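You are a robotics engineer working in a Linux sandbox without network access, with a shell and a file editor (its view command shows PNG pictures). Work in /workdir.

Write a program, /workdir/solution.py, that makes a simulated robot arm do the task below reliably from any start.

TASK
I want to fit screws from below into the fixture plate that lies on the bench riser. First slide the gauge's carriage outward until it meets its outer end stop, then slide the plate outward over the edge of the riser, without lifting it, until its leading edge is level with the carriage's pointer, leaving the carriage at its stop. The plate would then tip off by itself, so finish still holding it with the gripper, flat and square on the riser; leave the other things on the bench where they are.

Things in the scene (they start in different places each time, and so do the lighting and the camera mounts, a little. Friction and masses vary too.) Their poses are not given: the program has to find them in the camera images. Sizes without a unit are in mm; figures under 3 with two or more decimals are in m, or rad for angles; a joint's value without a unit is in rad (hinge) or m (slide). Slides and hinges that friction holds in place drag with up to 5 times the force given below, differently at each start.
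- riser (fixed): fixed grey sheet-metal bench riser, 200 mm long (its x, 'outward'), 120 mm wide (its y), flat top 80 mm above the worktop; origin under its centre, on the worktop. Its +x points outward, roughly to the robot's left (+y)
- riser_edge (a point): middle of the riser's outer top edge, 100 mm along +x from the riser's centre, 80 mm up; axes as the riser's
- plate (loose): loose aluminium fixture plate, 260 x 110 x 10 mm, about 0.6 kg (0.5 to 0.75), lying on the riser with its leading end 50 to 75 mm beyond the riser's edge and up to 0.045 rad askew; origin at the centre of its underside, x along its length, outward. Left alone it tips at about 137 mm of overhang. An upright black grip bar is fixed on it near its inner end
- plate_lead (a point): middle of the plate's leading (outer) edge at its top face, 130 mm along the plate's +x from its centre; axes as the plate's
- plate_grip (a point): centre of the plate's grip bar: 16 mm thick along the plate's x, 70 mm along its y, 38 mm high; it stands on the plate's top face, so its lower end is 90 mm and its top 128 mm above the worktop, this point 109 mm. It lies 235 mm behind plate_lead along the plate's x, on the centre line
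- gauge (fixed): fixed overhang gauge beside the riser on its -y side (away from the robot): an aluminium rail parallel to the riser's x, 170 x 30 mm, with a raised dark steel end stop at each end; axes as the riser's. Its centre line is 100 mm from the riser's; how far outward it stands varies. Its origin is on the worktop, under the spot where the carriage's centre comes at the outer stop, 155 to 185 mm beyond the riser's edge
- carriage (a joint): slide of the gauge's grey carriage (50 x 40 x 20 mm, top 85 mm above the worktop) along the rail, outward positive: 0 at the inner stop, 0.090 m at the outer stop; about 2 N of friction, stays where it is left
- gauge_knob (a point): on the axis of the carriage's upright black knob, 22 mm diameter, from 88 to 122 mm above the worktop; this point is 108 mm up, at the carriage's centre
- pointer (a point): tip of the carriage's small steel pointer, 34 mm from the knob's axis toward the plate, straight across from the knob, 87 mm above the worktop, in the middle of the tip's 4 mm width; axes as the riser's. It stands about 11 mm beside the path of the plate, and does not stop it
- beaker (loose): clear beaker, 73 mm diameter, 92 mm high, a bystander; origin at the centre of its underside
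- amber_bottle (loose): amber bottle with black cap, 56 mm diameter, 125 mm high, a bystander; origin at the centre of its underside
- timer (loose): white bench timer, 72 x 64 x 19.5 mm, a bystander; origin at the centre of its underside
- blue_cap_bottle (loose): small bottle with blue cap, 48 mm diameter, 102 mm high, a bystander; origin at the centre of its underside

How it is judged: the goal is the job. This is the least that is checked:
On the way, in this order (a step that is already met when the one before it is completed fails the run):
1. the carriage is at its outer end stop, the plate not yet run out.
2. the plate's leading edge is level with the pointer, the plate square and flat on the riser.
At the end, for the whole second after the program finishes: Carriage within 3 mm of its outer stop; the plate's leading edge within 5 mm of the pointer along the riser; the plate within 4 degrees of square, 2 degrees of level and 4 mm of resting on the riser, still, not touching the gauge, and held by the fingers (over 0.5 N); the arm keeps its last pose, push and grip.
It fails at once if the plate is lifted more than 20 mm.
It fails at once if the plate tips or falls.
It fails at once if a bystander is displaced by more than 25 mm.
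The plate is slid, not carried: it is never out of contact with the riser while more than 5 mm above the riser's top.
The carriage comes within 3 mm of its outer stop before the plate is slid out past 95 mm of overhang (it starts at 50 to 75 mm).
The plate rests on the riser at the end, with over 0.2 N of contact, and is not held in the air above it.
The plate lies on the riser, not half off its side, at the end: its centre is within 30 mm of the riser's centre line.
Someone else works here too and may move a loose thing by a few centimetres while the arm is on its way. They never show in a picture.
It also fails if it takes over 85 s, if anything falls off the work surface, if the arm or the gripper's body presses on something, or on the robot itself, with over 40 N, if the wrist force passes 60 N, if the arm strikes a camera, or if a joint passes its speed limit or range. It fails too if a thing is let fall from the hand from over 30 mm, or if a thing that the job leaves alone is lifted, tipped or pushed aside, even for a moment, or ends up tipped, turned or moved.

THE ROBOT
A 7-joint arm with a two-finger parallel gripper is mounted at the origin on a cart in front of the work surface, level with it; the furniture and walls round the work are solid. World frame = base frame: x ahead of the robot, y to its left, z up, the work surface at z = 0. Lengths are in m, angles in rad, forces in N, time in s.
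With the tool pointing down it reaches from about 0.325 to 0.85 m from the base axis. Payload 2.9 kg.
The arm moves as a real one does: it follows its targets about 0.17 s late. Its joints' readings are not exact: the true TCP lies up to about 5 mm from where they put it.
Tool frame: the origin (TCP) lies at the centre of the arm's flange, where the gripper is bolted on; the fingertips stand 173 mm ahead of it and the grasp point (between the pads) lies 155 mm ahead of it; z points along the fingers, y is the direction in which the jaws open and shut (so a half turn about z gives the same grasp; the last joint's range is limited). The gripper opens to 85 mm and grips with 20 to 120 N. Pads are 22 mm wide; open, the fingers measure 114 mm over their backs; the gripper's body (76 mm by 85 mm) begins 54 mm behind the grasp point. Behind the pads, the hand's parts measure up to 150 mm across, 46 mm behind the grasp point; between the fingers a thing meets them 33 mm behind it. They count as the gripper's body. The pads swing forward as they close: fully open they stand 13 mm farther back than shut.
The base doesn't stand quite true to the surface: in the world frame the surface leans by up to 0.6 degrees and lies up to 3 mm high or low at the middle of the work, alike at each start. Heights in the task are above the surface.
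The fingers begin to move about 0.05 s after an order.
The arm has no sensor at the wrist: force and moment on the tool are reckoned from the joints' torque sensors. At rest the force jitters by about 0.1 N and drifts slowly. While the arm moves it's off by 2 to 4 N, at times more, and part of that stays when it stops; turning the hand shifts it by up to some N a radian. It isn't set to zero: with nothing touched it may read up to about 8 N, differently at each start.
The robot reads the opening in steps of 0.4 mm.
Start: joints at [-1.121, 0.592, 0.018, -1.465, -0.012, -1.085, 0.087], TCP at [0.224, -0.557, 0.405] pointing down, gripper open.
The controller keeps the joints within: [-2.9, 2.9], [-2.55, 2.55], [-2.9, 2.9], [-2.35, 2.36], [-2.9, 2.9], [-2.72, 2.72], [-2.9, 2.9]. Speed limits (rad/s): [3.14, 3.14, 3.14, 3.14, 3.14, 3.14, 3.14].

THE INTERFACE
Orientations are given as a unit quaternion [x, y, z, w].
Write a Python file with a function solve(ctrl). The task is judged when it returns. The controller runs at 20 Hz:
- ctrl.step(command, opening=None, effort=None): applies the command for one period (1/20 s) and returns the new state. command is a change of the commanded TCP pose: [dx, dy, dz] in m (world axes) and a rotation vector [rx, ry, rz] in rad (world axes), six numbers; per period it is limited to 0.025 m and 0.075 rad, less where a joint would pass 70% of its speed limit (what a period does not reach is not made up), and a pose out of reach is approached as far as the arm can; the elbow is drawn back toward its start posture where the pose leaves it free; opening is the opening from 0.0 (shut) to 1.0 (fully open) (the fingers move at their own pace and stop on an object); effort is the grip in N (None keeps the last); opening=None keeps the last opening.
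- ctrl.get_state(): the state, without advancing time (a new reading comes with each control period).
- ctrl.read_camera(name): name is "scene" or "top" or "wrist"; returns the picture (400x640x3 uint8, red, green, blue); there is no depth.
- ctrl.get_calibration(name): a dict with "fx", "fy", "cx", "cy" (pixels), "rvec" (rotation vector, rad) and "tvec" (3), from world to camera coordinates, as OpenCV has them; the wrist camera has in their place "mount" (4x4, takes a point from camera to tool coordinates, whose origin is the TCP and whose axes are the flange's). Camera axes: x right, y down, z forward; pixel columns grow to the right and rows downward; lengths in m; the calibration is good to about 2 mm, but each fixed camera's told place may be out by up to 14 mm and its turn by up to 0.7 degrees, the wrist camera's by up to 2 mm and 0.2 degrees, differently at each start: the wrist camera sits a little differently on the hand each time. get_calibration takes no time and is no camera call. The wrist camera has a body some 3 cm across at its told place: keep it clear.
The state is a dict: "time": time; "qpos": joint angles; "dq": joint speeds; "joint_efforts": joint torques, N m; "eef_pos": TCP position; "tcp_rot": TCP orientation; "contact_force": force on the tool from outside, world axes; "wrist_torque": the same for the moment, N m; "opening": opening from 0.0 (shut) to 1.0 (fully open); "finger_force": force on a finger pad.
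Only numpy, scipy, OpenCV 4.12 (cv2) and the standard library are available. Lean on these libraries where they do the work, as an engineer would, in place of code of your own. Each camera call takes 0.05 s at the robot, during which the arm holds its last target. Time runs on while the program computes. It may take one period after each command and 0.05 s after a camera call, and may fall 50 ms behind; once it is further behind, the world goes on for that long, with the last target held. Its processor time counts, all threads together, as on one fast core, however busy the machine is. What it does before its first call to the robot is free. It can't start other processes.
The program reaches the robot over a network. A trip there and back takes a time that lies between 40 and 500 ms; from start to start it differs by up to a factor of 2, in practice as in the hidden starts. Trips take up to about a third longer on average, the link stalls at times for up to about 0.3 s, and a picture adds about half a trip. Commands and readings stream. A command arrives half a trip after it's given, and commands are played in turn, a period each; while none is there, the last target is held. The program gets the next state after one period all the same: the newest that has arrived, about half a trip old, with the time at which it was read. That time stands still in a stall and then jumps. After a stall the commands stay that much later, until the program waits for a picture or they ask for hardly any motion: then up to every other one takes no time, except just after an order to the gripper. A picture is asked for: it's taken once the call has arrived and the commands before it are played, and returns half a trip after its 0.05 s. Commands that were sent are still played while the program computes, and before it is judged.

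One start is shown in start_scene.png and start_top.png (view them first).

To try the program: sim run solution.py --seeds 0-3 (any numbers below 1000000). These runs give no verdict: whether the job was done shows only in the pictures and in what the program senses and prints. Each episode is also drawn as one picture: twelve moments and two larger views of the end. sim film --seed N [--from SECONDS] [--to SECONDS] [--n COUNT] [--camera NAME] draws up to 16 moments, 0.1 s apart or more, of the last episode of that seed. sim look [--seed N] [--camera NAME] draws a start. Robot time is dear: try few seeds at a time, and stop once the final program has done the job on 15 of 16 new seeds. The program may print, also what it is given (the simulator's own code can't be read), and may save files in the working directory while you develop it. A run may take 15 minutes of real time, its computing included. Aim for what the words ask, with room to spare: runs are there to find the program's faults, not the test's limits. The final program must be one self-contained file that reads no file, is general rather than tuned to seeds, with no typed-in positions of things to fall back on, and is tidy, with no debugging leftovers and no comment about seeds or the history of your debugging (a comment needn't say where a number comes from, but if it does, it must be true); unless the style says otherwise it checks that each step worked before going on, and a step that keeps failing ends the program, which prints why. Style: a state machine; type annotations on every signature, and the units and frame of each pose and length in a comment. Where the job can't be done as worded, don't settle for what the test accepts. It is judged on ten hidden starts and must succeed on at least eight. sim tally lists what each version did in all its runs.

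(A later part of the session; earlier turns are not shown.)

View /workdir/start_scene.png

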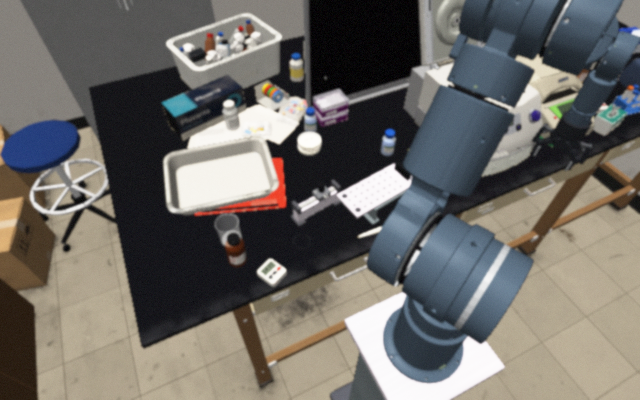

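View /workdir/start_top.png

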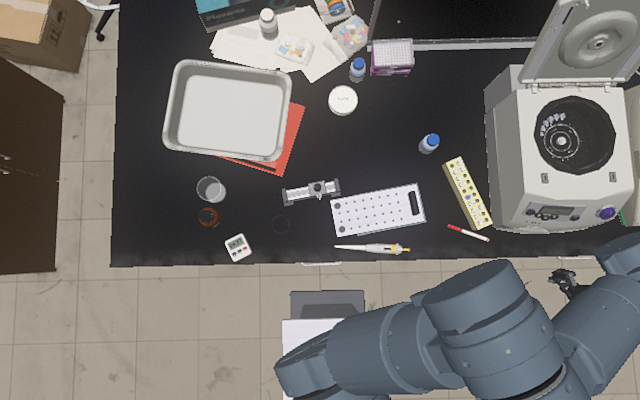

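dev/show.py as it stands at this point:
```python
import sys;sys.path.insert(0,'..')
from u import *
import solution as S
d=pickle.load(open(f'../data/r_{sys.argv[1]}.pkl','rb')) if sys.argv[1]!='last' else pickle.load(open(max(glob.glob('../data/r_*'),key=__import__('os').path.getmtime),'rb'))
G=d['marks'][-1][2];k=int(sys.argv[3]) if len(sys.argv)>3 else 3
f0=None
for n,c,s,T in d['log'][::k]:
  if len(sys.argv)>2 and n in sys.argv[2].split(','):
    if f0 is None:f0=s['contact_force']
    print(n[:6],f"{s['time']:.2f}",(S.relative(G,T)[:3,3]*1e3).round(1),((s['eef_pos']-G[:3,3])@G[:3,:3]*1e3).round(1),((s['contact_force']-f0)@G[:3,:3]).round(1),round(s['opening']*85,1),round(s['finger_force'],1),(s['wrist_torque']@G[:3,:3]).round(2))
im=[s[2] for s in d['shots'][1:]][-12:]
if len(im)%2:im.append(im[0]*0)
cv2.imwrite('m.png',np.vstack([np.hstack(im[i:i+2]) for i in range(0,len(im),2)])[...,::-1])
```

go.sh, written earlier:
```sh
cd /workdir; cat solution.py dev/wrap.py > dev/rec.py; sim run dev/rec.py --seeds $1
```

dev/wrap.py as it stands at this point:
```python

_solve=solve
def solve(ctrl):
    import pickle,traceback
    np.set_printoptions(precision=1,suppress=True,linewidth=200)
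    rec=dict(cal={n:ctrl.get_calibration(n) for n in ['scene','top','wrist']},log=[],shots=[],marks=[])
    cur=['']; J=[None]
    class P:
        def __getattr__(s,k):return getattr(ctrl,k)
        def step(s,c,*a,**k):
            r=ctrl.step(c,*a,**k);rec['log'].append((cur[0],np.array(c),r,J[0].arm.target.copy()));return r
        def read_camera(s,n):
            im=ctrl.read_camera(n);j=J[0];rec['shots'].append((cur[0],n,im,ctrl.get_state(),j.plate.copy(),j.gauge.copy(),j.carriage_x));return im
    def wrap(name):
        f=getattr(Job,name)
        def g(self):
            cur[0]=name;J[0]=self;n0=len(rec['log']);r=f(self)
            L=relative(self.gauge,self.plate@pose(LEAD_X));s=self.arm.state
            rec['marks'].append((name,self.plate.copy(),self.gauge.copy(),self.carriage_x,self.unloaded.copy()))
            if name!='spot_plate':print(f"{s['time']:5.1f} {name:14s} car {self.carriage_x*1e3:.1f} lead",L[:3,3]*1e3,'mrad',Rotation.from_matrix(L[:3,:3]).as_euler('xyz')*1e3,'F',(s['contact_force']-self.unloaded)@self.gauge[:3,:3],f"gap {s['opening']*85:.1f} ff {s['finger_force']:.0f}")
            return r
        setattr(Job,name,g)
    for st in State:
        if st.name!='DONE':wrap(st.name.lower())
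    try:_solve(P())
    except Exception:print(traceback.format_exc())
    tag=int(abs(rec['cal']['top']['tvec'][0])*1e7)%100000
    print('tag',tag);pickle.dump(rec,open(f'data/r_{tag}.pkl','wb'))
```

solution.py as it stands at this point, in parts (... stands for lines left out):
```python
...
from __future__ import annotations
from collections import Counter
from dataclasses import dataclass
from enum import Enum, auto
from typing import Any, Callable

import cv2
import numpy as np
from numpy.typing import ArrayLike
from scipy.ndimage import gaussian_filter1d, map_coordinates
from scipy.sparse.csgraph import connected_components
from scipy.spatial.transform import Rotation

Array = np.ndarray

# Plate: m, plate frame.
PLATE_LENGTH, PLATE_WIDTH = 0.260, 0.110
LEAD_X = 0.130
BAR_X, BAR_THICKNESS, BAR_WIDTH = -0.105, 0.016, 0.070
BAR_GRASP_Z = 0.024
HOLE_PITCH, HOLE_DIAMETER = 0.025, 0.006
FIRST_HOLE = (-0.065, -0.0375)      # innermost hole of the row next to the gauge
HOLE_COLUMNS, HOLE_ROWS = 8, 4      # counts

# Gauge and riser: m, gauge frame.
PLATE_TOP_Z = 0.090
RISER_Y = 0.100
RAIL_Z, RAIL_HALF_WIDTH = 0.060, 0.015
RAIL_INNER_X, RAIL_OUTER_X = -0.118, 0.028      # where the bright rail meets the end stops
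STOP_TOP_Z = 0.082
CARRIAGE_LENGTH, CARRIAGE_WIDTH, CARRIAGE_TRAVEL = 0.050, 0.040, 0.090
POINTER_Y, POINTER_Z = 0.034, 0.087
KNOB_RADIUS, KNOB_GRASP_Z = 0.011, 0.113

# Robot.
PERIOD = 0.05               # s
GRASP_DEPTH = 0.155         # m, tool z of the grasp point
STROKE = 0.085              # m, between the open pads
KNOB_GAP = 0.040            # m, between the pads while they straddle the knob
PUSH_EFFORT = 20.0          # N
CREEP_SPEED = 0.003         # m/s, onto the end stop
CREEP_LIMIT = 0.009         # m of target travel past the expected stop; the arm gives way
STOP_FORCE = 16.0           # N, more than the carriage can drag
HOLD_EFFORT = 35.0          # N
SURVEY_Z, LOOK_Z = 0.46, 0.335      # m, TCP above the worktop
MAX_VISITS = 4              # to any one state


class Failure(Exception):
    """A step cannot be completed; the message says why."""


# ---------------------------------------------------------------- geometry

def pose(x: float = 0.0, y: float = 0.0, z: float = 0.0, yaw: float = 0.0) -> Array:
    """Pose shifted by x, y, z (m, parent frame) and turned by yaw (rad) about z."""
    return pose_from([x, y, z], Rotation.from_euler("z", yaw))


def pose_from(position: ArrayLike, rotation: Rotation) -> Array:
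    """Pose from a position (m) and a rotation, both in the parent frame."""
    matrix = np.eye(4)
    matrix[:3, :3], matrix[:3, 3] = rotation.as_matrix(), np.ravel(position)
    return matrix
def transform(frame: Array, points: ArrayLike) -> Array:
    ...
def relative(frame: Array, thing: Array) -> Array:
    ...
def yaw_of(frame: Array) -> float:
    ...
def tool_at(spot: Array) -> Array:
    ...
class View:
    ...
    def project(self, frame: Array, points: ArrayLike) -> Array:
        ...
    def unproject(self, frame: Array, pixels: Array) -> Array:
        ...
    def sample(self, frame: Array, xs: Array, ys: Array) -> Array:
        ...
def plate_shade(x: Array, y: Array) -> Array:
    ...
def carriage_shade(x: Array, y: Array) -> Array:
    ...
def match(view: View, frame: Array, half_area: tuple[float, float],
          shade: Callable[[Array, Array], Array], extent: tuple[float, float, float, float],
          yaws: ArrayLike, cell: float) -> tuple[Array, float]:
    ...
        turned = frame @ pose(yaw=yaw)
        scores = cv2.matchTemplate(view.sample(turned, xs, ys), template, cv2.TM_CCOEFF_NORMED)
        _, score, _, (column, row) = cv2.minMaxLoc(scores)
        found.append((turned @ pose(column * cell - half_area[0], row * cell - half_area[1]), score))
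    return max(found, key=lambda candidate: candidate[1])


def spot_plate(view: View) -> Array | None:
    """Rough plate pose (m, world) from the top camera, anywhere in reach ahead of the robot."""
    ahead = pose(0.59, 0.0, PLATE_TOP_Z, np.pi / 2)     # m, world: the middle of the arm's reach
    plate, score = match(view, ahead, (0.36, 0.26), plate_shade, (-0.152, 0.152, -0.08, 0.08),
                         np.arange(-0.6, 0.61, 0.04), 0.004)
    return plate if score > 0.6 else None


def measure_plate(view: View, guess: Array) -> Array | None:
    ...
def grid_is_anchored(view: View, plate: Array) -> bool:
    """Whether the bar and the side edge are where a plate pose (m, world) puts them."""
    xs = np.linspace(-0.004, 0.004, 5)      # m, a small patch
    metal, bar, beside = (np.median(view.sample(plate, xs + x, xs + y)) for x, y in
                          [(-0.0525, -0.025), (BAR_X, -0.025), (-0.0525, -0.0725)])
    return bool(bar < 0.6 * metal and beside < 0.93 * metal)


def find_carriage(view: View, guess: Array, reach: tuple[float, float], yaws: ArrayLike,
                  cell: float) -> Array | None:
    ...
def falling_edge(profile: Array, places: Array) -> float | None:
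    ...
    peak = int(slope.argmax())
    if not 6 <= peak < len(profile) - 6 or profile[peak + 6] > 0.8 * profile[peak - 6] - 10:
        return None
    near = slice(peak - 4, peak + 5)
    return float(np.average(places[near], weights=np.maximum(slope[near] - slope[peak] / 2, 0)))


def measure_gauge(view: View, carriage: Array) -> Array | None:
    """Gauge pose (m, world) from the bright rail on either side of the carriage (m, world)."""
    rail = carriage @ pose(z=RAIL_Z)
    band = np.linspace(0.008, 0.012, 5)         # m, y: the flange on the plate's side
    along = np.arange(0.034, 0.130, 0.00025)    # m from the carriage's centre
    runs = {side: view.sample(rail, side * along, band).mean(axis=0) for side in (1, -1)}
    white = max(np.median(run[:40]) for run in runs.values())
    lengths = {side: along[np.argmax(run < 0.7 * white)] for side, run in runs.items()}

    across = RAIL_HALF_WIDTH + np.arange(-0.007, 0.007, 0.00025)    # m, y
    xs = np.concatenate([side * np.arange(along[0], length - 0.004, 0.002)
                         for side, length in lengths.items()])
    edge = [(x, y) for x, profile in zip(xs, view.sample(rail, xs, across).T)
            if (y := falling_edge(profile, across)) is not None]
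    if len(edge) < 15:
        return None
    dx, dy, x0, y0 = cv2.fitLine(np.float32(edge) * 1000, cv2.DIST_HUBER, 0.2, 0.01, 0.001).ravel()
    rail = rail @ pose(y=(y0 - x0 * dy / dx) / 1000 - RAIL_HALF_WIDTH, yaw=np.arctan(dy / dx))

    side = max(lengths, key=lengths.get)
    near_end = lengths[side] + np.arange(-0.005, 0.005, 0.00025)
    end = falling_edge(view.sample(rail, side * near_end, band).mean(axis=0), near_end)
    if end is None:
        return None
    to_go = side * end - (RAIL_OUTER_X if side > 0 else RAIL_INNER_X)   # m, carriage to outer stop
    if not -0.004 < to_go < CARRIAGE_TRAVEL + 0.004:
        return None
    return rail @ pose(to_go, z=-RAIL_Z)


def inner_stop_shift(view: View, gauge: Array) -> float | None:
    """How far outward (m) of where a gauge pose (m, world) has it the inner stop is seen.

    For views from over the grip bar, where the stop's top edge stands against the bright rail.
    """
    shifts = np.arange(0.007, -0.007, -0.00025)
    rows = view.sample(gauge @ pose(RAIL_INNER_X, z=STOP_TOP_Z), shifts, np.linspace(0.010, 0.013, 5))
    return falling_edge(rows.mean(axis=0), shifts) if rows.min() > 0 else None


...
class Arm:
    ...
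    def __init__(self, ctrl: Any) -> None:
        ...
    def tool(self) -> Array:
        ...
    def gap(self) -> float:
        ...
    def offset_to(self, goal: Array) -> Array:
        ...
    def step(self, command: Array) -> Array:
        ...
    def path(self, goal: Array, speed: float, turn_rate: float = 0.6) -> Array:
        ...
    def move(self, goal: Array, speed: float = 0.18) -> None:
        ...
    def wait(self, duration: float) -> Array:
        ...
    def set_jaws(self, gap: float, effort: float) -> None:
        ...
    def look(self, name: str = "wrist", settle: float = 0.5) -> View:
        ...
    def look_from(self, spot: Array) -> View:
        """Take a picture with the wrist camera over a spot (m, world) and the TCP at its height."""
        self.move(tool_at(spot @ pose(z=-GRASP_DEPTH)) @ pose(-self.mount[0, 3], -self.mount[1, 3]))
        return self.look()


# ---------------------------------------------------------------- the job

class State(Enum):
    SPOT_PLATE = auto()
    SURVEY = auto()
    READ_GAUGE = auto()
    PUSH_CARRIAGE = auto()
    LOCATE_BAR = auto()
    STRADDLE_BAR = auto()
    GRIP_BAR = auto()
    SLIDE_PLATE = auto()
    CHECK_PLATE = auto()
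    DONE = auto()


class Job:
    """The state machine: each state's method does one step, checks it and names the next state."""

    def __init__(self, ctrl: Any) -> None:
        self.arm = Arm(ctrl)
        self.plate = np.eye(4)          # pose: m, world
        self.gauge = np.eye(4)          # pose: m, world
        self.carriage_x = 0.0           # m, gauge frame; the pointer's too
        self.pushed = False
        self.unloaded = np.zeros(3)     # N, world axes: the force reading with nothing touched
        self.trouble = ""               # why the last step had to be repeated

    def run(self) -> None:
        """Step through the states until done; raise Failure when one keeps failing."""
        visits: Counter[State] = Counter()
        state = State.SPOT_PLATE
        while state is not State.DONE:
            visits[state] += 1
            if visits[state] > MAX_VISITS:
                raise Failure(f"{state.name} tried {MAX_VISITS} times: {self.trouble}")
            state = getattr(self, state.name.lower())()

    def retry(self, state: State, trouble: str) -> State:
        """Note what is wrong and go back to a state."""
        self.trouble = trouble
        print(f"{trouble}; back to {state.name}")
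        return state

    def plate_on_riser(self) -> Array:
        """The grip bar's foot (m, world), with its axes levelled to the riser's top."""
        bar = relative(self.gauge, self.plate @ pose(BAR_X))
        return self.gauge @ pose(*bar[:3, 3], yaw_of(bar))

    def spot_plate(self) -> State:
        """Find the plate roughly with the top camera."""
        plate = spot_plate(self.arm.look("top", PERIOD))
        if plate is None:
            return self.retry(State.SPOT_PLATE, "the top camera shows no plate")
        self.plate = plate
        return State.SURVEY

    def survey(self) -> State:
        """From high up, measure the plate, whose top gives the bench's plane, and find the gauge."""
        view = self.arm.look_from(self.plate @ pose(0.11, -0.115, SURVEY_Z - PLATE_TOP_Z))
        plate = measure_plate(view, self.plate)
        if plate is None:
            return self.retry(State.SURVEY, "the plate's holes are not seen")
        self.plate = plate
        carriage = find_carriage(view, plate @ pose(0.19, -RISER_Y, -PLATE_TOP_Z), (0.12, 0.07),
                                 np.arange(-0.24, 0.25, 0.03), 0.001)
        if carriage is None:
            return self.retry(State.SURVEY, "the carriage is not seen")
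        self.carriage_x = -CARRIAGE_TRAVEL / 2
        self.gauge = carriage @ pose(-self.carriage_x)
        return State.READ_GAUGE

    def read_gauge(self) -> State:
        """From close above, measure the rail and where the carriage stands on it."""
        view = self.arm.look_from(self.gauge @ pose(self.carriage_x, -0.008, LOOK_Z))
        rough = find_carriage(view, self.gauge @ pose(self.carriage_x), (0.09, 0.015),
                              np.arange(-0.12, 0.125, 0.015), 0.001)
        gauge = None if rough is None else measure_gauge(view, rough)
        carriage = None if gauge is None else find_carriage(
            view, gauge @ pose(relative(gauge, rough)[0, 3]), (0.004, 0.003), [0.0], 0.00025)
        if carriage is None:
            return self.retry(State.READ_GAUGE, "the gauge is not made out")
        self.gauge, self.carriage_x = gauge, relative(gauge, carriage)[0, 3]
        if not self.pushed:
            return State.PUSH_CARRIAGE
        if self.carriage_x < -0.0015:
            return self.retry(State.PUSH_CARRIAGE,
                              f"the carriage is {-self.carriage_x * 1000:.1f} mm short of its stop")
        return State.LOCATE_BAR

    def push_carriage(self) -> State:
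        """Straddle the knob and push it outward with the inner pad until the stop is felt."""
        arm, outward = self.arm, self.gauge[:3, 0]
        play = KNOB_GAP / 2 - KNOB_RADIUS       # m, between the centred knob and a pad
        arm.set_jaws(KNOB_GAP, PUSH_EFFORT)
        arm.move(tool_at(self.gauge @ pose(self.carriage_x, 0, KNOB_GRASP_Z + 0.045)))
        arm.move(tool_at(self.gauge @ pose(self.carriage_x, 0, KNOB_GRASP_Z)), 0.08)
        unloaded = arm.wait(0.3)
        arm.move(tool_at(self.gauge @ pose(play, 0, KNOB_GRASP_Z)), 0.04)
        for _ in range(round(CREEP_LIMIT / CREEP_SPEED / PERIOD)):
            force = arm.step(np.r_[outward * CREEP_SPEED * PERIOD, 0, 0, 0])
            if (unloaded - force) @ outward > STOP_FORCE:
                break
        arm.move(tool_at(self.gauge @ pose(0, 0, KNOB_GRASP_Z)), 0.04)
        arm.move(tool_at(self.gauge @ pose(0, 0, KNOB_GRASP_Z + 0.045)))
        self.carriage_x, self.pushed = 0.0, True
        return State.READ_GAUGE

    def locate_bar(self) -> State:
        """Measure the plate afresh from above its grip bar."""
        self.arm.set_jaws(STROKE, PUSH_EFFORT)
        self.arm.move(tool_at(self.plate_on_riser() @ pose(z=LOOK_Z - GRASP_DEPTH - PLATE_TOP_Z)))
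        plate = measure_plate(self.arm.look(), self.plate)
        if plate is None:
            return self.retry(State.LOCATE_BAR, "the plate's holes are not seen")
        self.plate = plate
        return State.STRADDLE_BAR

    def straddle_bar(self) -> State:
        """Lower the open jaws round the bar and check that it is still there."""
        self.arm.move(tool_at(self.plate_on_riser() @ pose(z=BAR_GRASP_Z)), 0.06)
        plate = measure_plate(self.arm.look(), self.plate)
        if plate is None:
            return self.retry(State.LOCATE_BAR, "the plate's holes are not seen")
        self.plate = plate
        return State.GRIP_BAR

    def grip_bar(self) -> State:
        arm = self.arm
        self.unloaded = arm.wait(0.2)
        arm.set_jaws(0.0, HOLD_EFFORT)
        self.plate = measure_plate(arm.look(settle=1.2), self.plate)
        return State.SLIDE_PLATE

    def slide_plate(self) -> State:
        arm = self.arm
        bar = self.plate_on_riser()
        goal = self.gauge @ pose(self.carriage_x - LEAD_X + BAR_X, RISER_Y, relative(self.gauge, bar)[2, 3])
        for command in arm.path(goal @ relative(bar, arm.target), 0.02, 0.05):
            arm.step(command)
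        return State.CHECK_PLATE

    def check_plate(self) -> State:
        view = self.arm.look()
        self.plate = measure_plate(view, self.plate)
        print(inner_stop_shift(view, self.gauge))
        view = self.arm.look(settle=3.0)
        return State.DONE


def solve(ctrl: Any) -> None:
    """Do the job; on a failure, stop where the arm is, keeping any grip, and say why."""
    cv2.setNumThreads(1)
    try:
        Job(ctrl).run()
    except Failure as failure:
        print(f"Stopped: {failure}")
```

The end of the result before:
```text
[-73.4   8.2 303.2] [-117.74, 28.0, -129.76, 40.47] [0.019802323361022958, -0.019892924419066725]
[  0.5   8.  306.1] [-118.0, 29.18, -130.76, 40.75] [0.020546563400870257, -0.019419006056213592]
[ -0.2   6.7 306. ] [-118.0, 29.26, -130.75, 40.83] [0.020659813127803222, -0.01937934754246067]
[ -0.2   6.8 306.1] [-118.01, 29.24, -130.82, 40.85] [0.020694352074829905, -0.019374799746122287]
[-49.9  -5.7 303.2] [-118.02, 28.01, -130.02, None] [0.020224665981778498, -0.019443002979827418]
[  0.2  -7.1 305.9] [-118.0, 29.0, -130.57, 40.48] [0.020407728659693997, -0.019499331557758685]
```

```bash
cd /workdir; python3 - <<'E'
s=open('solution.py').read()
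def between(a,b,new):
    global s
    i=s.index(a);j=s.index(b,i);s=s[:i]+new+s[j:]
between("PUSH_EFFORT =","\n\nclass Failure",'''PUSH_EFFORT = 20.0          # N
HOLD_EFFORT = 40.0          # N
CREEP_SPEED = 0.003         # m/s, onto the end stop
CREEP_LIMIT = 0.014         # m of target travel past the expected stop; the arm gives way
STOP_PAD_FORCE = 7.5        # N as read: about half the load when only one pad pushes
BLOCKED_FORCE = 25.0        # N at the tool, against a sliding move
PRESS = 9.0                 # N, down on the grip bar to keep the plate on the riser
PRESS_GAIN = 6e-5           # m/s of descent for each N that is missing
SURVEY_Z, LOOK_Z = 0.46, 0.335      # m, TCP above the worktop
CLEARANCE = 0.040           # m, from a grasp up to where the fingers pass over knob or bar

# What counts as done.
STOP_TOLERANCE = 0.0025     # m, carriage to its outer stop as seen, once the stop is felt
LEAD_TOLERANCE = 0.0015     # m, leading edge to pointer along the riser
SIDE_TOLERANCE = 0.005      # m, leading edge to the riser's centre line
ANGLE_TOLERANCE = 0.02      # rad, from square and level
MAX_VISITS = 5              # to any one state
DEADLINE = 76.0             # s, after which no step is begun
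''')
between("def measure_gauge","    side = max(lengths",'''def rail_lengths(view: View, rail: Array) -> dict[int, float]:
    """How far (m) the bright rail runs outward (+1) and inward (-1) of a frame on it (m, world)."""
    along = np.arange(RAIL_CLEAR_X, 0.130, SCAN_STEP)
    runs = {side: view.sample(rail, side * along, RAIL_FLANGE_Y).mean(axis=0) for side in (1, -1)}
    white = max(np.median(run[along < RAIL_CLEAR_X + 0.010]) for run in runs.values())
    return {side: along[np.argmax(run < 0.7 * white)] for side, run in runs.items()}


def align_to_rail(view: View, rail: Array) -> Array | None:
    """Turn and shift a frame under the carriage (m, world) onto the rail's centre line."""
    xs = np.concatenate([side * np.arange(RAIL_CLEAR_X, length - 0.004, 0.002)
                         for side, length in rail_lengths(view, rail).items()])
    across = RAIL_HALF_WIDTH + np.arange(-0.007, 0.007, SCAN_STEP)
    edge = [(x, y) for x, profile in zip(xs, view.sample(rail, xs, across).T)
            if (y := falling_edge(profile, across)) is not None]
    if len(edge) < 10:
        return None
    slope, offset = siegelslopes([y for _, y in edge], [x for x, _ in edge])
    return rail @ pose(y=offset - RAIL_HALF_WIDTH, yaw=np.arctan(slope))


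def measure_gauge(view: View, carriage: Array) -> Array | None:
    """Gauge pose (m, world) from the bright rail on either side of the carriage (m, world)."""
    rail = carriage @ pose(z=RAIL_Z)
    for _ in range(2):
        rail = align_to_rail(view, rail)
        if rail is None:
            return None
    lengths = rail_lengths(view, rail)
''')
s=s.replace("np.arange(-0.005, 0.005, 0.00025)","np.arange(-0.005, 0.005, SCAN_STEP)").replace("near_end, band)","near_end, RAIL_FLANGE_Y)").replace("np.arange(0.007, -0.007, -0.00025)","np.arange(0.007, -0.007, -SCAN_STEP)").replace("shifts, np.linspace(0.010, 0.013, 5))","shifts, RAIL_FLANGE_Y)").replace("[0.0], 0.00025)","[0.0], SCAN_STEP)")
s=s.replace("STOP_TOP_Z = 0.082","""RAIL_FLANGE_Y = np.linspace(0.008, 0.012, 5)    # the rail's plain strip on the plate's side
RAIL_CLEAR_X = 0.034                            # from the knob's axis to where the rail shows
STOP_TOP_Z = 0.082""")
s=s.replace("# Robot.\n","SCAN_STEP = 0.00025         # m, between the samples across an edge\n\n# Robot.\n")
s=s.replace("import Rotation\n","import Rotation\nfrom scipy.stats import siegelslopes\n",1)
s=s.replace("[(-0.0525, -0.025), (BAR_X","[(-0.0275, -0.047), (BAR_X")
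between("class State","def solve",'''class State(Enum):
    SPOT_PLATE = auto()
    SURVEY = auto()
    READ_GAUGE = auto()
    PUSH_CARRIAGE = auto()
    CHECK_CARRIAGE = auto()
    LOCATE_BAR = auto()
    STRADDLE_BAR = auto()
    GRIP_BAR = auto()
    SQUARE_PLATE = auto()
    SLIDE_PLATE = auto()
    CHECK_PLATE = auto()
    DONE = auto()


class Job:
    """The state machine: each state's method does one step, checks it and names the next state."""

    def __init__(self, ctrl: Any) -> None:
        self.arm = Arm(ctrl)
        self.plate = np.eye(4)          # pose as last seen: m, world
        self.gauge = np.eye(4)          # pose as last seen: m, world
        self.carriage_x = 0.0           # m, gauge frame
        self.stop_felt = False
        self.unloaded = np.zeros(3)     # N, world axes: the force reading with nothing touched
        self.trouble = "none"           # why the last repeated step had to be repeated

    def run(self) -> None:
        """Step through the states until done; raise Failure when one keeps failing."""
        steps: dict[State, Callable[[], State]] = {
            State.SPOT_PLATE: self.spot_plate,
            State.SURVEY: self.survey,
            State.READ_GAUGE: self.read_gauge,
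            State.PUSH_CARRIAGE: self.push_carriage,
            State.CHECK_CARRIAGE: self.check_carriage,
            State.LOCATE_BAR: self.locate_bar,
            State.STRADDLE_BAR: self.straddle_bar,
            State.GRIP_BAR: self.grip_bar,
            State.SQUARE_PLATE: self.square_plate,
            State.SLIDE_PLATE: self.slide_plate,
            State.CHECK_PLATE: self.check_plate,
        }
        visits: Counter[State] = Counter()
        state = State.SPOT_PLATE
        while state is not State.DONE:
            visits[state] += 1
            if visits[state] > MAX_VISITS:
                raise Failure(f"{state.name} was tried {MAX_VISITS} times: {self.trouble}")
            if self.arm.state["time"] > DEADLINE:
                raise Failure(f"out of time before {state.name}; last trouble: {self.trouble}")
            state = steps[state]()

    def retry(self, state: State, trouble: str) -> State:
        """Note what is wrong and go back to a state."""
        self.trouble = trouble
        print(f"Back to {state.name}: {trouble}")
        return state

    def load(self, force: Array) -> Array:
        """Contact force on the tool (N, gauge axes) from a reading (N, world axes)."""
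        return (force - self.unloaded) @ self.gauge[:3, :3]

    def bar_foot(self) -> Array:
        """Pose (m, world) of the grip bar's foot, with its axes levelled to the riser's top."""
        bar = relative(self.gauge, self.plate @ pose(BAR_X))
        return self.gauge @ pose(*bar[:3, 3], yaw_of(bar))

    def bar_in_hand(self) -> Array:
        """Pose (m, tool) that the tool should have for a centred grasp of the bar."""
        return relative(self.arm.tool(), tool_at(self.bar_foot() @ pose(z=BAR_GRASP_Z)))

    def update_plate(self, view: View, guess: Array) -> bool:
        """Measure the plate near a guessed pose (m, world); say whether it was seen."""
        plate = measure_plate(view, guess)
        self.plate = guess if plate is None else plate
        return plate is not None

    def update_gauge(self) -> bool:
        """From close above the knob, measure the rail and the carriage; say whether they were seen."""
        view = self.arm.look_from(self.gauge @ pose(self.carriage_x, -0.008, LOOK_Z))
        rough = find_carriage(view, self.gauge @ pose(self.carriage_x), (0.095, 0.015),
                              np.arange(-0.12, 0.125, 0.015), 0.001)
        if rough is None or (gauge := measure_gauge(view, rough)) is None:
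            return False
        on_rail = gauge @ pose(relative(gauge, rough)[0, 3])
        carriage = find_carriage(view, on_rail, (0.004, 0.003), [0.0], SCAN_STEP)
        if carriage is None:
            return False
        self.gauge, self.carriage_x = gauge, relative(gauge, carriage)[0, 3]
        return True

    def drag(self, lead_x: float) -> None:
        """Slide the held plate, pressed down, until it is square, centred on the riser and has its
        leading edge at lead_x (m, gauge frame)."""
        arm, bar = self.arm, self.bar_foot()
        goal = self.gauge @ pose(lead_x - LEAD_X + BAR_X, RISER_Y, relative(self.gauge, bar)[2, 3])
        rest = np.zeros((round(1.0 / PERIOD), 6))
        descent = np.zeros(6)       # m per period, world axes
        for command in np.vstack([arm.path(goal @ relative(bar, arm.target), 0.016, 0.04), rest]):
            load = self.load(arm.step(command + descent))
            if np.hypot(*load[:2]) > BLOCKED_FORCE:
                raise Failure("the plate is blocked")
            descent[:3] = -self.gauge[:3, 2] * (PRESS - load[2]) * PRESS_GAIN * PERIOD
        self.plate = goal @ pose(-BAR_X)

    def spot_plate(self) -> State:
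        """Find the plate roughly with the top camera, then rise clear of the bench's equipment."""
        plate = find_plate(self.arm.look("top", PERIOD))
        if plate is None:
            return self.retry(State.SPOT_PLATE, "the top camera shows no plate")
        self.plate = plate
        self.arm.move(pose(z=SURVEY_Z + CLEARANCE - self.arm.target[2, 3]) @ self.arm.target)
        return State.SURVEY

    def survey(self) -> State:
        """From high up, measure the plate, whose top gives the bench's plane, and find the gauge."""
        view = self.arm.look_from(self.plate @ pose(0.10, -0.115, SURVEY_Z - PLATE_TOP_Z))
        if not self.update_plate(view, self.plate):
            return self.retry(State.SURVEY, "the plate's holes are not seen")
        carriage = find_carriage(view, self.plate @ pose(0.19, -RISER_Y, -PLATE_TOP_Z), (0.13, 0.09),
                                 np.arange(-0.36, 0.37, 0.04), 0.001)
        if carriage is None:
            return self.retry(State.SURVEY, "the carriage is not seen")
        self.carriage_x = -CARRIAGE_TRAVEL / 2
        self.gauge = carriage @ pose(-self.carriage_x)
        return State.READ_GAUGE

    def read_gauge(self) -> State:
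        """Measure the gauge well enough to reach for the knob."""
        if not self.update_gauge():
            return self.retry(State.SURVEY, "the gauge is not made out")
        return State.PUSH_CARRIAGE

    def push_carriage(self) -> State:
        """Straddle the knob and push it outward with the inner pad until the stop is felt."""
        arm = self.arm
        knob_at_stop = self.gauge @ pose(z=KNOB_GRASP_Z)    # m, world
        arm.set_jaws(KNOB_GAP, PUSH_EFFORT)
        arm.move(tool_at(knob_at_stop @ pose(self.carriage_x, z=CLEARANCE)), 0.12)
        arm.move(tool_at(knob_at_stop @ pose(self.carriage_x)), 0.06)
        self.unloaded = arm.wait(0.3)
        arm.move(tool_at(knob_at_stop @ pose(KNOB_GAP / 2 - KNOB_RADIUS)), 0.04)
        creep = np.r_[self.gauge[:3, 0] * CREEP_SPEED * PERIOD, 0, 0, 0]
        for _ in range(round(CREEP_LIMIT / CREEP_SPEED / PERIOD)):
            resistance = -self.load(arm.step(creep))[0]
            self.stop_felt = arm.state["finger_force"] > STOP_PAD_FORCE or resistance > BLOCKED_FORCE
            if self.stop_felt:
                break
        arm.move(tool_at(knob_at_stop), 0.04)
        arm.wait(0.2)
        arm.move(tool_at(knob_at_stop @ pose(z=CLEARANCE)), 0.1)
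        self.carriage_x = 0.0
        return State.CHECK_CARRIAGE

    def check_carriage(self) -> State:
        """See that the carriage stands at its stop; from then on the pointer marks the gauge's origin."""
        if not self.update_gauge():
            return self.retry(State.CHECK_CARRIAGE, "the gauge is not made out")
        if self.carriage_x < -STOP_TOLERANCE:
            return self.retry(State.PUSH_CARRIAGE,
                              f"the carriage is {-self.carriage_x * 1000:.1f} mm short of its stop")
        if not self.stop_felt:
            return self.retry(State.PUSH_CARRIAGE, "the end stop was not felt")
        self.gauge, self.carriage_x = self.gauge @ pose(self.carriage_x), 0.0
        return State.LOCATE_BAR

    def locate_bar(self) -> State:
        """Measure the plate afresh from just above its grip bar."""
        self.arm.set_jaws(STROKE, PUSH_EFFORT)
        self.arm.move(tool_at(self.bar_foot() @ pose(z=BAR_GRASP_Z + CLEARANCE)))
        if not self.update_plate(self.arm.look(), self.plate):
            higher = self.plate @ pose(0, -PLATE_WIDTH / 2, SURVEY_Z - PLATE_TOP_Z)
            self.update_plate(self.arm.look_from(higher), self.plate)
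            return self.retry(State.LOCATE_BAR, "the plate's holes are not seen")
        if np.hypot(*self.bar_in_hand()[:2, 3]) > 0.010:
            return self.retry(State.LOCATE_BAR, "the plate has been moved")
        return State.STRADDLE_BAR

    def straddle_bar(self) -> State:
        """Lower the open jaws round the bar and see that it stands midway between them."""
        arm = self.arm
        self.unloaded = arm.wait(0.2)
        for command in arm.path(tool_at(self.bar_foot() @ pose(z=BAR_GRASP_Z)), 0.04):
            if self.load(arm.step(command))[2] > 15.0:
                return self.retry(State.LOCATE_BAR, "a finger met something on the way down")
        if not self.update_plate(arm.look(), self.plate):
            return self.retry(State.LOCATE_BAR, "the plate's holes are not seen")
        bar = self.bar_in_hand()
        if np.hypot(*bar[:2, 3]) > 0.005 or abs(yaw_of(bar)) > 0.03:
            return self.retry(State.LOCATE_BAR, "the bar is not midway between the jaws")
        return State.GRIP_BAR

    def grip_bar(self) -> State:
        """Close on the bar, then press down until the riser is felt to bear."""
        arm = self.arm
        self.unloaded = arm.wait(0.3)
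        arm.set_jaws(0.0, HOLD_EFFORT)
        seen = self.update_plate(arm.look(settle=1.2), self.plate)
        held = abs(arm.gap() - BAR_THICKNESS) < 0.003 and arm.state["finger_force"] > HOLD_EFFORT / 2
        if not (seen and held and abs(self.bar_in_hand()[0, 3]) < 0.010):
            arm.set_jaws(STROKE, PUSH_EFFORT)
            arm.wait(0.8)
            return self.retry(State.LOCATE_BAR, "the bar is not gripped at its middle")
        descent = np.r_[-self.gauge[:3, 2] * 0.0008 * PERIOD, 0, 0, 0]      # 0.8 mm/s, world axes
        for _ in range(round(6.0 / PERIOD)):
            if self.load(arm.step(descent))[2] > PRESS / 2:
                return State.SQUARE_PLATE
        raise Failure("the riser is not felt under the plate")

    def square_plate(self) -> State:
        """Square and centre the plate before it runs out beside the gauge."""
        self.drag(relative(self.gauge, self.plate @ pose(LEAD_X))[0, 3] + 0.008)
        if not self.update_plate(self.arm.look(settle=PERIOD), self.plate):
            return self.retry(State.SQUARE_PLATE, "the plate's holes are not seen")
        lead = relative(self.gauge, self.plate @ pose(LEAD_X))      # m, gauge frame
        if abs(lead[1, 3] - RISER_Y) > SIDE_TOLERANCE or abs(yaw_of(lead)) > ANGLE_TOLERANCE:
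            return self.retry(State.SQUARE_PLATE, "the plate is not square on the riser")
        return State.SLIDE_PLATE

    def slide_plate(self) -> State:
        """Slide the plate until its leading edge should be level with the pointer."""
        self.drag(0.0)
        return State.CHECK_PLATE

    def check_plate(self) -> State:
        """Compare the plate with the gauge in one picture, and feel that it is held and resting."""
        arm = self.arm
        view = arm.look(settle=PERIOD)
        if not self.update_plate(view, self.plate):
            return self.retry(State.CHECK_PLATE, "the plate's holes are not seen")
        if arm.state["finger_force"] < HOLD_EFFORT / 2:
            raise Failure("the grip on the bar is lost")
        # The pointer is out of view from here, but the inner stop shows where the gauge stands.
        self.gauge = self.gauge @ pose(z=relative(self.gauge, self.bar_foot())[2, 3] - PLATE_TOP_Z)
        shift = inner_stop_shift(view, self.gauge)
        if shift is None:
            print("The inner stop is not made out; going by where the pointer was seen before")
        else:
            self.gauge = self.gauge @ pose(shift)

        lead = relative(self.gauge, self.plate @ pose(LEAD_X))      # m, gauge frame
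        along, aside = lead[0, 3], lead[1, 3] - RISER_Y
        skew, tilt = abs(yaw_of(lead)), np.hypot(*lead[:2, 2])      # rad
        press = self.load(arm.wait(0.2))[2]
        summary = (f"leading edge {along * 1000:+.1f} mm from the pointer, {aside * 1000:+.1f} mm off "
                   f"centre, {np.degrees(skew):.1f} deg off square, {np.degrees(tilt):.1f} deg off "
                   f"level, pressed down with {press:.0f} N")
        if (abs(along) > LEAD_TOLERANCE or abs(aside) > SIDE_TOLERANCE
                or max(skew, tilt) > ANGLE_TOLERANCE or press < PRESS / 3):
            return self.retry(State.SLIDE_PLATE, summary)
        print(f"Done, holding the plate: {summary}")
        return State.DONE


''')
s=s.replace("def spot_plate(view","def find_plate(view")
open('solution.py','w').write(s)
w=open('dev/wrap.py').read()
w=w.replace("    tag=int","""    rec['end']={n:ctrl.read_camera(n) for n in ('top','scene','wrist')};s=ctrl.get_state();rec['ends']=s
    print('after',J[0].load(s['contact_force']),'Fz in drag',[round(float(f([J[0].load(l[2]['contact_force'])[2] for l in rec['log'] if l[0] in('square_plate','slide_plate')] or [0])),1) for f in (min,max)])
    tag=int""").replace("    try:_solve","""    global inner_stop_shift
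    oi=inner_stop_shift
    def inner_stop_shift(*a):
        r=oi(*a);print('      shift',r and round(r*1e3,1));return r
    try:_solve""").replace("if name!='spot_plate'","if name not in('spot_plate','survey','push_carriage','slide_plate')")
open('dev/wrap.py','w').write(w)
E
bash dev/go.sh 3-4;cd dev; python3 show.py last grip_bar,square_plate,slide_plate,check_plate 6
```

View /workdir/dev/m.png

```text
seed 3: ran (14.44 s, 0.1 s of it while the program computed)
  peaks (forces smoothed over 0.04 s; joint_speed as a share of its limit): {'wrist_N': 1.05, 'joint_speed': 0.14}
  printed:
    Back to SURVEY: the plate's holes are not seen
    Back to SURVEY: the plate's holes are not seen
    Back to SURVEY: the plate's holes are not seen
    Back to SURVEY: the plate's holes are not seen
    Back to SURVEY: the plate's holes are not seen
    Stopped: SURVEY was tried 5 times: the plate's holes are not seen
    after [-1.3  1.1 -0.2] Fz in drag [0.0, 0.0]
    tag 6120
seed 4: ran (44.94 s, 0.22 s of it while the program computed)
  peaks (forces smoothed over 0.04 s; joint_speed as a share of its limit): {'wrist_N': 41.94, 'joint_speed': 0.14}
  printed:
      8.5 read_gauge     car -71.7 lead [-101.9   99.3   90. ] mrad [-0.   0.   0.1] F [-0.2 -1.2 -2. ] gap 84.9 ff 0
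     20.7 check_carriage car 0.0 lead [-99.6 100.6  90. ] mrad [-0.   0.  -5.6] F [ 0.2 -1.8 -0.6] gap 40.0 ff 0
     23.8 locate_bar     car 0.0 lead [-100.5   96.9   91.5] mrad [-3.6  0.5 -6.2] F [-2.4  1.1 -0.1] gap 84.9 ff 0
     26.3 straddle_bar   car 0.0 lead [-100.3   99.2   90.9] mrad [-0.3  1.8 -5.8] F [ 2.  -3.6 -0.8] gap 84.9 ff 0
     29.9 grip_bar       car 0.0 lead [-102.4   98.5   91.3] mrad [-1.3  0.3 -5.6] F [0.4 0.7 7.9] gap 15.5 ff 41
     32.2 square_plate   car 0.0 lead [-94.9  99.1  91.2] mrad [-0.4 -0.6  2.3] F [-4.6  1.8  4.5] gap 15.5 ff 41
          shift 1.2
    Back to SLIDE_PLATE: leading edge -1.9 mm from the pointer, -2.6 mm off centre, 0.2 deg off square, 0.1 deg off level, pressed down with 10 N
     40.2 check_plate    car 0.0 lead [-1.9 97.4 89.7] mrad [-1.   1.5 -3.2] F [-4.2 -0.9  9.8] gap 15.5 ff 42
          shift -0.1
    Done, holding the plate: leading edge +0.2 mm from the pointer, +0.2 mm off centre, 0.1 deg off square, 0.2 deg off level, pressed down with 8 N
     42.4 check_plate    car 0.0 lead [  0.2 100.2  89.6] mrad [-2.2  1.8 -1.9] F [-3.7 -2.5  8. ] gap 15.5 ff 41
    after [-3.5 -2.6  8.2] Fz in drag [3.4, 41.5]
    tag 61319
seed 3 drawn, picture: /workdir/pics/film_8_3.png
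seed 4 drawn, picture: /workdir/pics/film_8_4.png
2 run
grip_b 26.52 [-336.5   98.4  269.4] [-337.    99.6  269.2] [0. 0. 0.] 84.9 0.0 [-0.17  0.19  0.1 ]
grip_b 26.83 [-336.5   98.4  269.4] [-337.    99.6  269.1] [0.7 0.6 0.5] 84.9 0.0 [-0.07  0.13  0.04]
grip_b 27.12 [-336.5   98.4  269.4] [-336.8   99.7  269. ] [0.8 0.9 0.9] 48.7 0.0 [0.01 0.14 0.05]
grip_b 27.43 [-336.5   98.4  269.4] [-336.7   99.7  269.3] [ 1.8 -0.5  5.2] 15.5 40.7 [-0.08  0.03  0.08]
grip_b 27.68 [-336.5   98.4  269.4] [-336.7   99.8  269.3] [ 1.8 -1.8  4.3] 15.5 40.4 [-0.26  0.04  0.08]
grip_b 28.46 [-336.5   98.4  269.3] [-336.9   99.2  269.8] [-1.4 -0.5 -3.1] 15.5 39.5 [-0.06  0.73  0.24]
grip_b 28.77 [-336.5   98.4  269. ] [-336.9   99.1  269.9] [-1.2 -0.2 -3.2] 15.5 39.5 [-0.01  0.72  0.25]
grip_b 29.06 [-336.5   98.4  268.8] [-336.7   98.9  269.3] [-0.  -1.5  2. ] 15.5 40.3 [-0.13  0.28  0.19]
grip_b 29.32 [-336.5   98.4  268.6] [-337.2   99.1  269.3] [ 0.5 -1.3 -0.5] 15.5 40.2 [-0.24  0.03  0.12]
grip_b 29.66 [-336.5   98.4  268.3] [-337.2   99.1  269.4] [ 0.4 -0.8 -1.3] 15.5 40.1 [-0.2   0.12  0.13]
square 29.97 [-336.5   98.4  268.1] [-337.2   99.1  269.3] [ 1.3 -0.  11. ] 15.5 41.9 [-0.05 -0.09  0.16]
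square 30.25 [-333.9   98.5  268.2] [-337.1   99.1  269.3] [ 1.1 -0.2 11.9] 15.5 42.0 [-0.09 -0.09  0.09]
square 30.56 [-330.    98.6  268.2] [-336.3   99.   269.3] [-1.7 -1.   7. ] 15.5 41.4 [-0.24  0.33  0.02]
square 30.86 [-328.5   98.6  268.1] [-332.5   98.4  269.3] [-1.4  0.3  6.3] 15.5 41.3 [-0.06  0.28  0.04]
square 31.17 [-328.5   98.6  268.1] [-330.1   98.1  269.3] [-3.4  0.8  5.2] 15.5 41.3 [-0.03  0.61  0.12]
square 31.44 [-328.5   98.6  268. ] [-330.    98.1  269.3] [-3.2  0.5  4.5] 15.5 41.1 [-0.1   0.59  0.12]
square 31.75 [-328.5   98.6  267.9] [-329.9   98.1  269.4] [-3.3  0.2  3.7] 15.5 41.0 [-0.14  0.56  0.12]
slide_ 32.46 [-328.3   98.6  267.9] [-329.8   98.2  269.3] [-4.   1.4  4.4] 15.5 41.2 [0.05 0.8  0.14]
slide_ 32.73 [-327.1   98.6  267.8] [-329.8   98.2  269.3] [-4.1  1.3  4.1] 15.5 41.2 [0.06 0.79 0.15]
slide_ 33.08 [-324.8   98.7  267.7] [-328.5   98.   269.3] [-4.7  1.4  4.6] 15.5 41.2 [0.07 0.89 0.16]
slide_ 33.35 [-321.6   98.7  267.6] [-326.8   97.8  269.4] [-3.7  2.   5.3] 15.5 41.2 [0.3  0.65 0.18]
slide_ 33.65 [-317.4   98.8  267.5] [-323.8   97.1  269.4] [-3.6  1.   3.6] 15.5 41.0 [0.24 0.69 0.24]
slide_ 33.84 [-312.5   98.8  267.5] [-321.4   96.9  269.3] [-4.8 -0.7 11. ] 15.5 41.7 [0.17 0.99 0.22]
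slide_ 34.27 [-306.8   98.9  267.6] [-316.9   96.8  269.4] [-5.3 -0.6 15.5] 15.5 42.3 [0.29 0.92 0.2 ]
slide_ 34.56 [-300.6   99.   267.7] [-313.3   96.8  269.3] [-6.1  0.8 18.5] 15.5 42.9 [0.44 1.03 0.17]
slide_ 34.87 [-293.9   99.1  267.9] [-307.7   96.7  269.3] [-7.2  0.3 22.1] 15.5 43.5 [0.32 1.1  0.19]
slide_ 35.17 [-287.    99.2  268.1] [-301.6   96.6  269.3] [-7.4  0.8 28.2] 15.5 44.1 [0.45 1.18 0.14]
slide_ 35.46 [-279.9   99.3  268.5] [-295.5   96.5  269.3] [-8.2  0.3 30.4] 15.5 44.5 [0.28 1.19 0.14]
slide_ 35.76 [-272.9   99.4  268.9] [-288.8   96.5  269.3] [-8.1  1.  35.1] 15.5 45.0 [0.41 1.19 0.09]
slide_ 36.06 [-266.    99.5  269.4] [-282.    96.5  269.3] [-7.8 -0.  37.4] 15.5 45.4 [0.19 1.11 0.07]
slide_ 36.38 [-259.5   99.6  269.9] [-274.7   96.5  269.3] [-9.  -1.  39.9] 15.5 45.7 [-0.03  1.28  0.16]
slide_ 36.67 [-253.4   99.7  270.4] [-268.2   96.5  269.3] [-9.7 -0.4 41.6] 15.5 45.9 [0.03 1.35 0.15]
slide_ 36.97 [-248.    99.8  271. ] [-261.1   96.9  269.4] [-8.3 -1.2 31.8] 15.5 44.7 [-0.18  1.25  0.15]
slide_ 37.27 [-243.3   99.9  271.4] [-254.7   97.1  269.4] [-7.6  0.3 28.2] 15.5 44.3 [0.   1.2  0.13]
slide_ 37.55 [-239.4  100.   271.7] [-249.4   97.3  269.4] [-6.1 -0.2 24.8] 15.5 43.9 [-0.07  1.01  0.09]
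slide_ 37.86 [-236.5  100.   272. ] [-244.6   97.4  269.4] [-7.5 -0.4 20.7] 15.5 43.5 [-0.23  1.19  0.2 ]
slide_ 38.17 [-234.6  100.   272.2] [-240.6   97.6  269.4] [-7.9 -0.2 20. ] 15.5 43.2 [-0.13  1.37  0.25]
slide_ 38.47 [-233.7  100.   272.4] [-237.8   97.7  269.4] [-7.5 -1.4 19.1] 15.5 42.9 [-0.27  1.35  0.28]
slide_ 38.73 [-233.7  100.   272.5] [-236.3   97.8  269.4] [-6.5 -1.2 17. ] 15.5 42.7 [-0.23  1.19  0.23]
slide_ 39.07 [-233.7  100.   272.7] [-235.4   97.9  269.4] [-5.  -0.7 12.5] 15.5 42.2 [-0.28  0.96  0.17]
slide_ 39.38 [-233.7  100.   272.7] [-235.3   97.9  269.4] [-4.6 -0.8 11.3] 15.5 42.0 [-0.29  0.91  0.15]
check_ 40.08 [-233.7  100.   272.7] [-235.3   98.   269.4] [-3.9 -1.2  9.9] 15.5 41.8 [-0.34  0.78  0.12]
slide_ 40.39 [-233.3  100.4  272.7] [-235.2   98.   269.4] [-3.9 -1.3  9.9] 15.5 41.8 [-0.36  0.79  0.12]
slide_ 40.65 [-231.9  101.7  272.8] [-235.2   98.   269.4] [-3.5 -2.  11.4] 15.5 41.9 [-0.48  0.66  0.1 ]
slide_ 40.96 [-231.8  101.9  272.8] [-233.8   99.5  269.4] [-2.4 -4.   8.5] 15.5 41.5 [-0.91  0.54  0.06]
slide_ 41.27 [-231.8  101.9  272.8] [-233.3  100.1  269.4] [-3.2 -2.8  8.2] 15.5 41.5 [-0.81  0.63  0.07]
slide_ 41.60 [-231.8  101.9  272.8] [-233.3  100.1  269.4] [-3.1 -2.9  8.1] 15.5 41.5 [-0.85  0.64  0.07]
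check_ 42.27 [-231.8  101.9  272.7] [-233.3  100.1  269.4] [-3.2 -2.9  8.1] 15.5 41.5 [-0.84  0.66  0.07]
```

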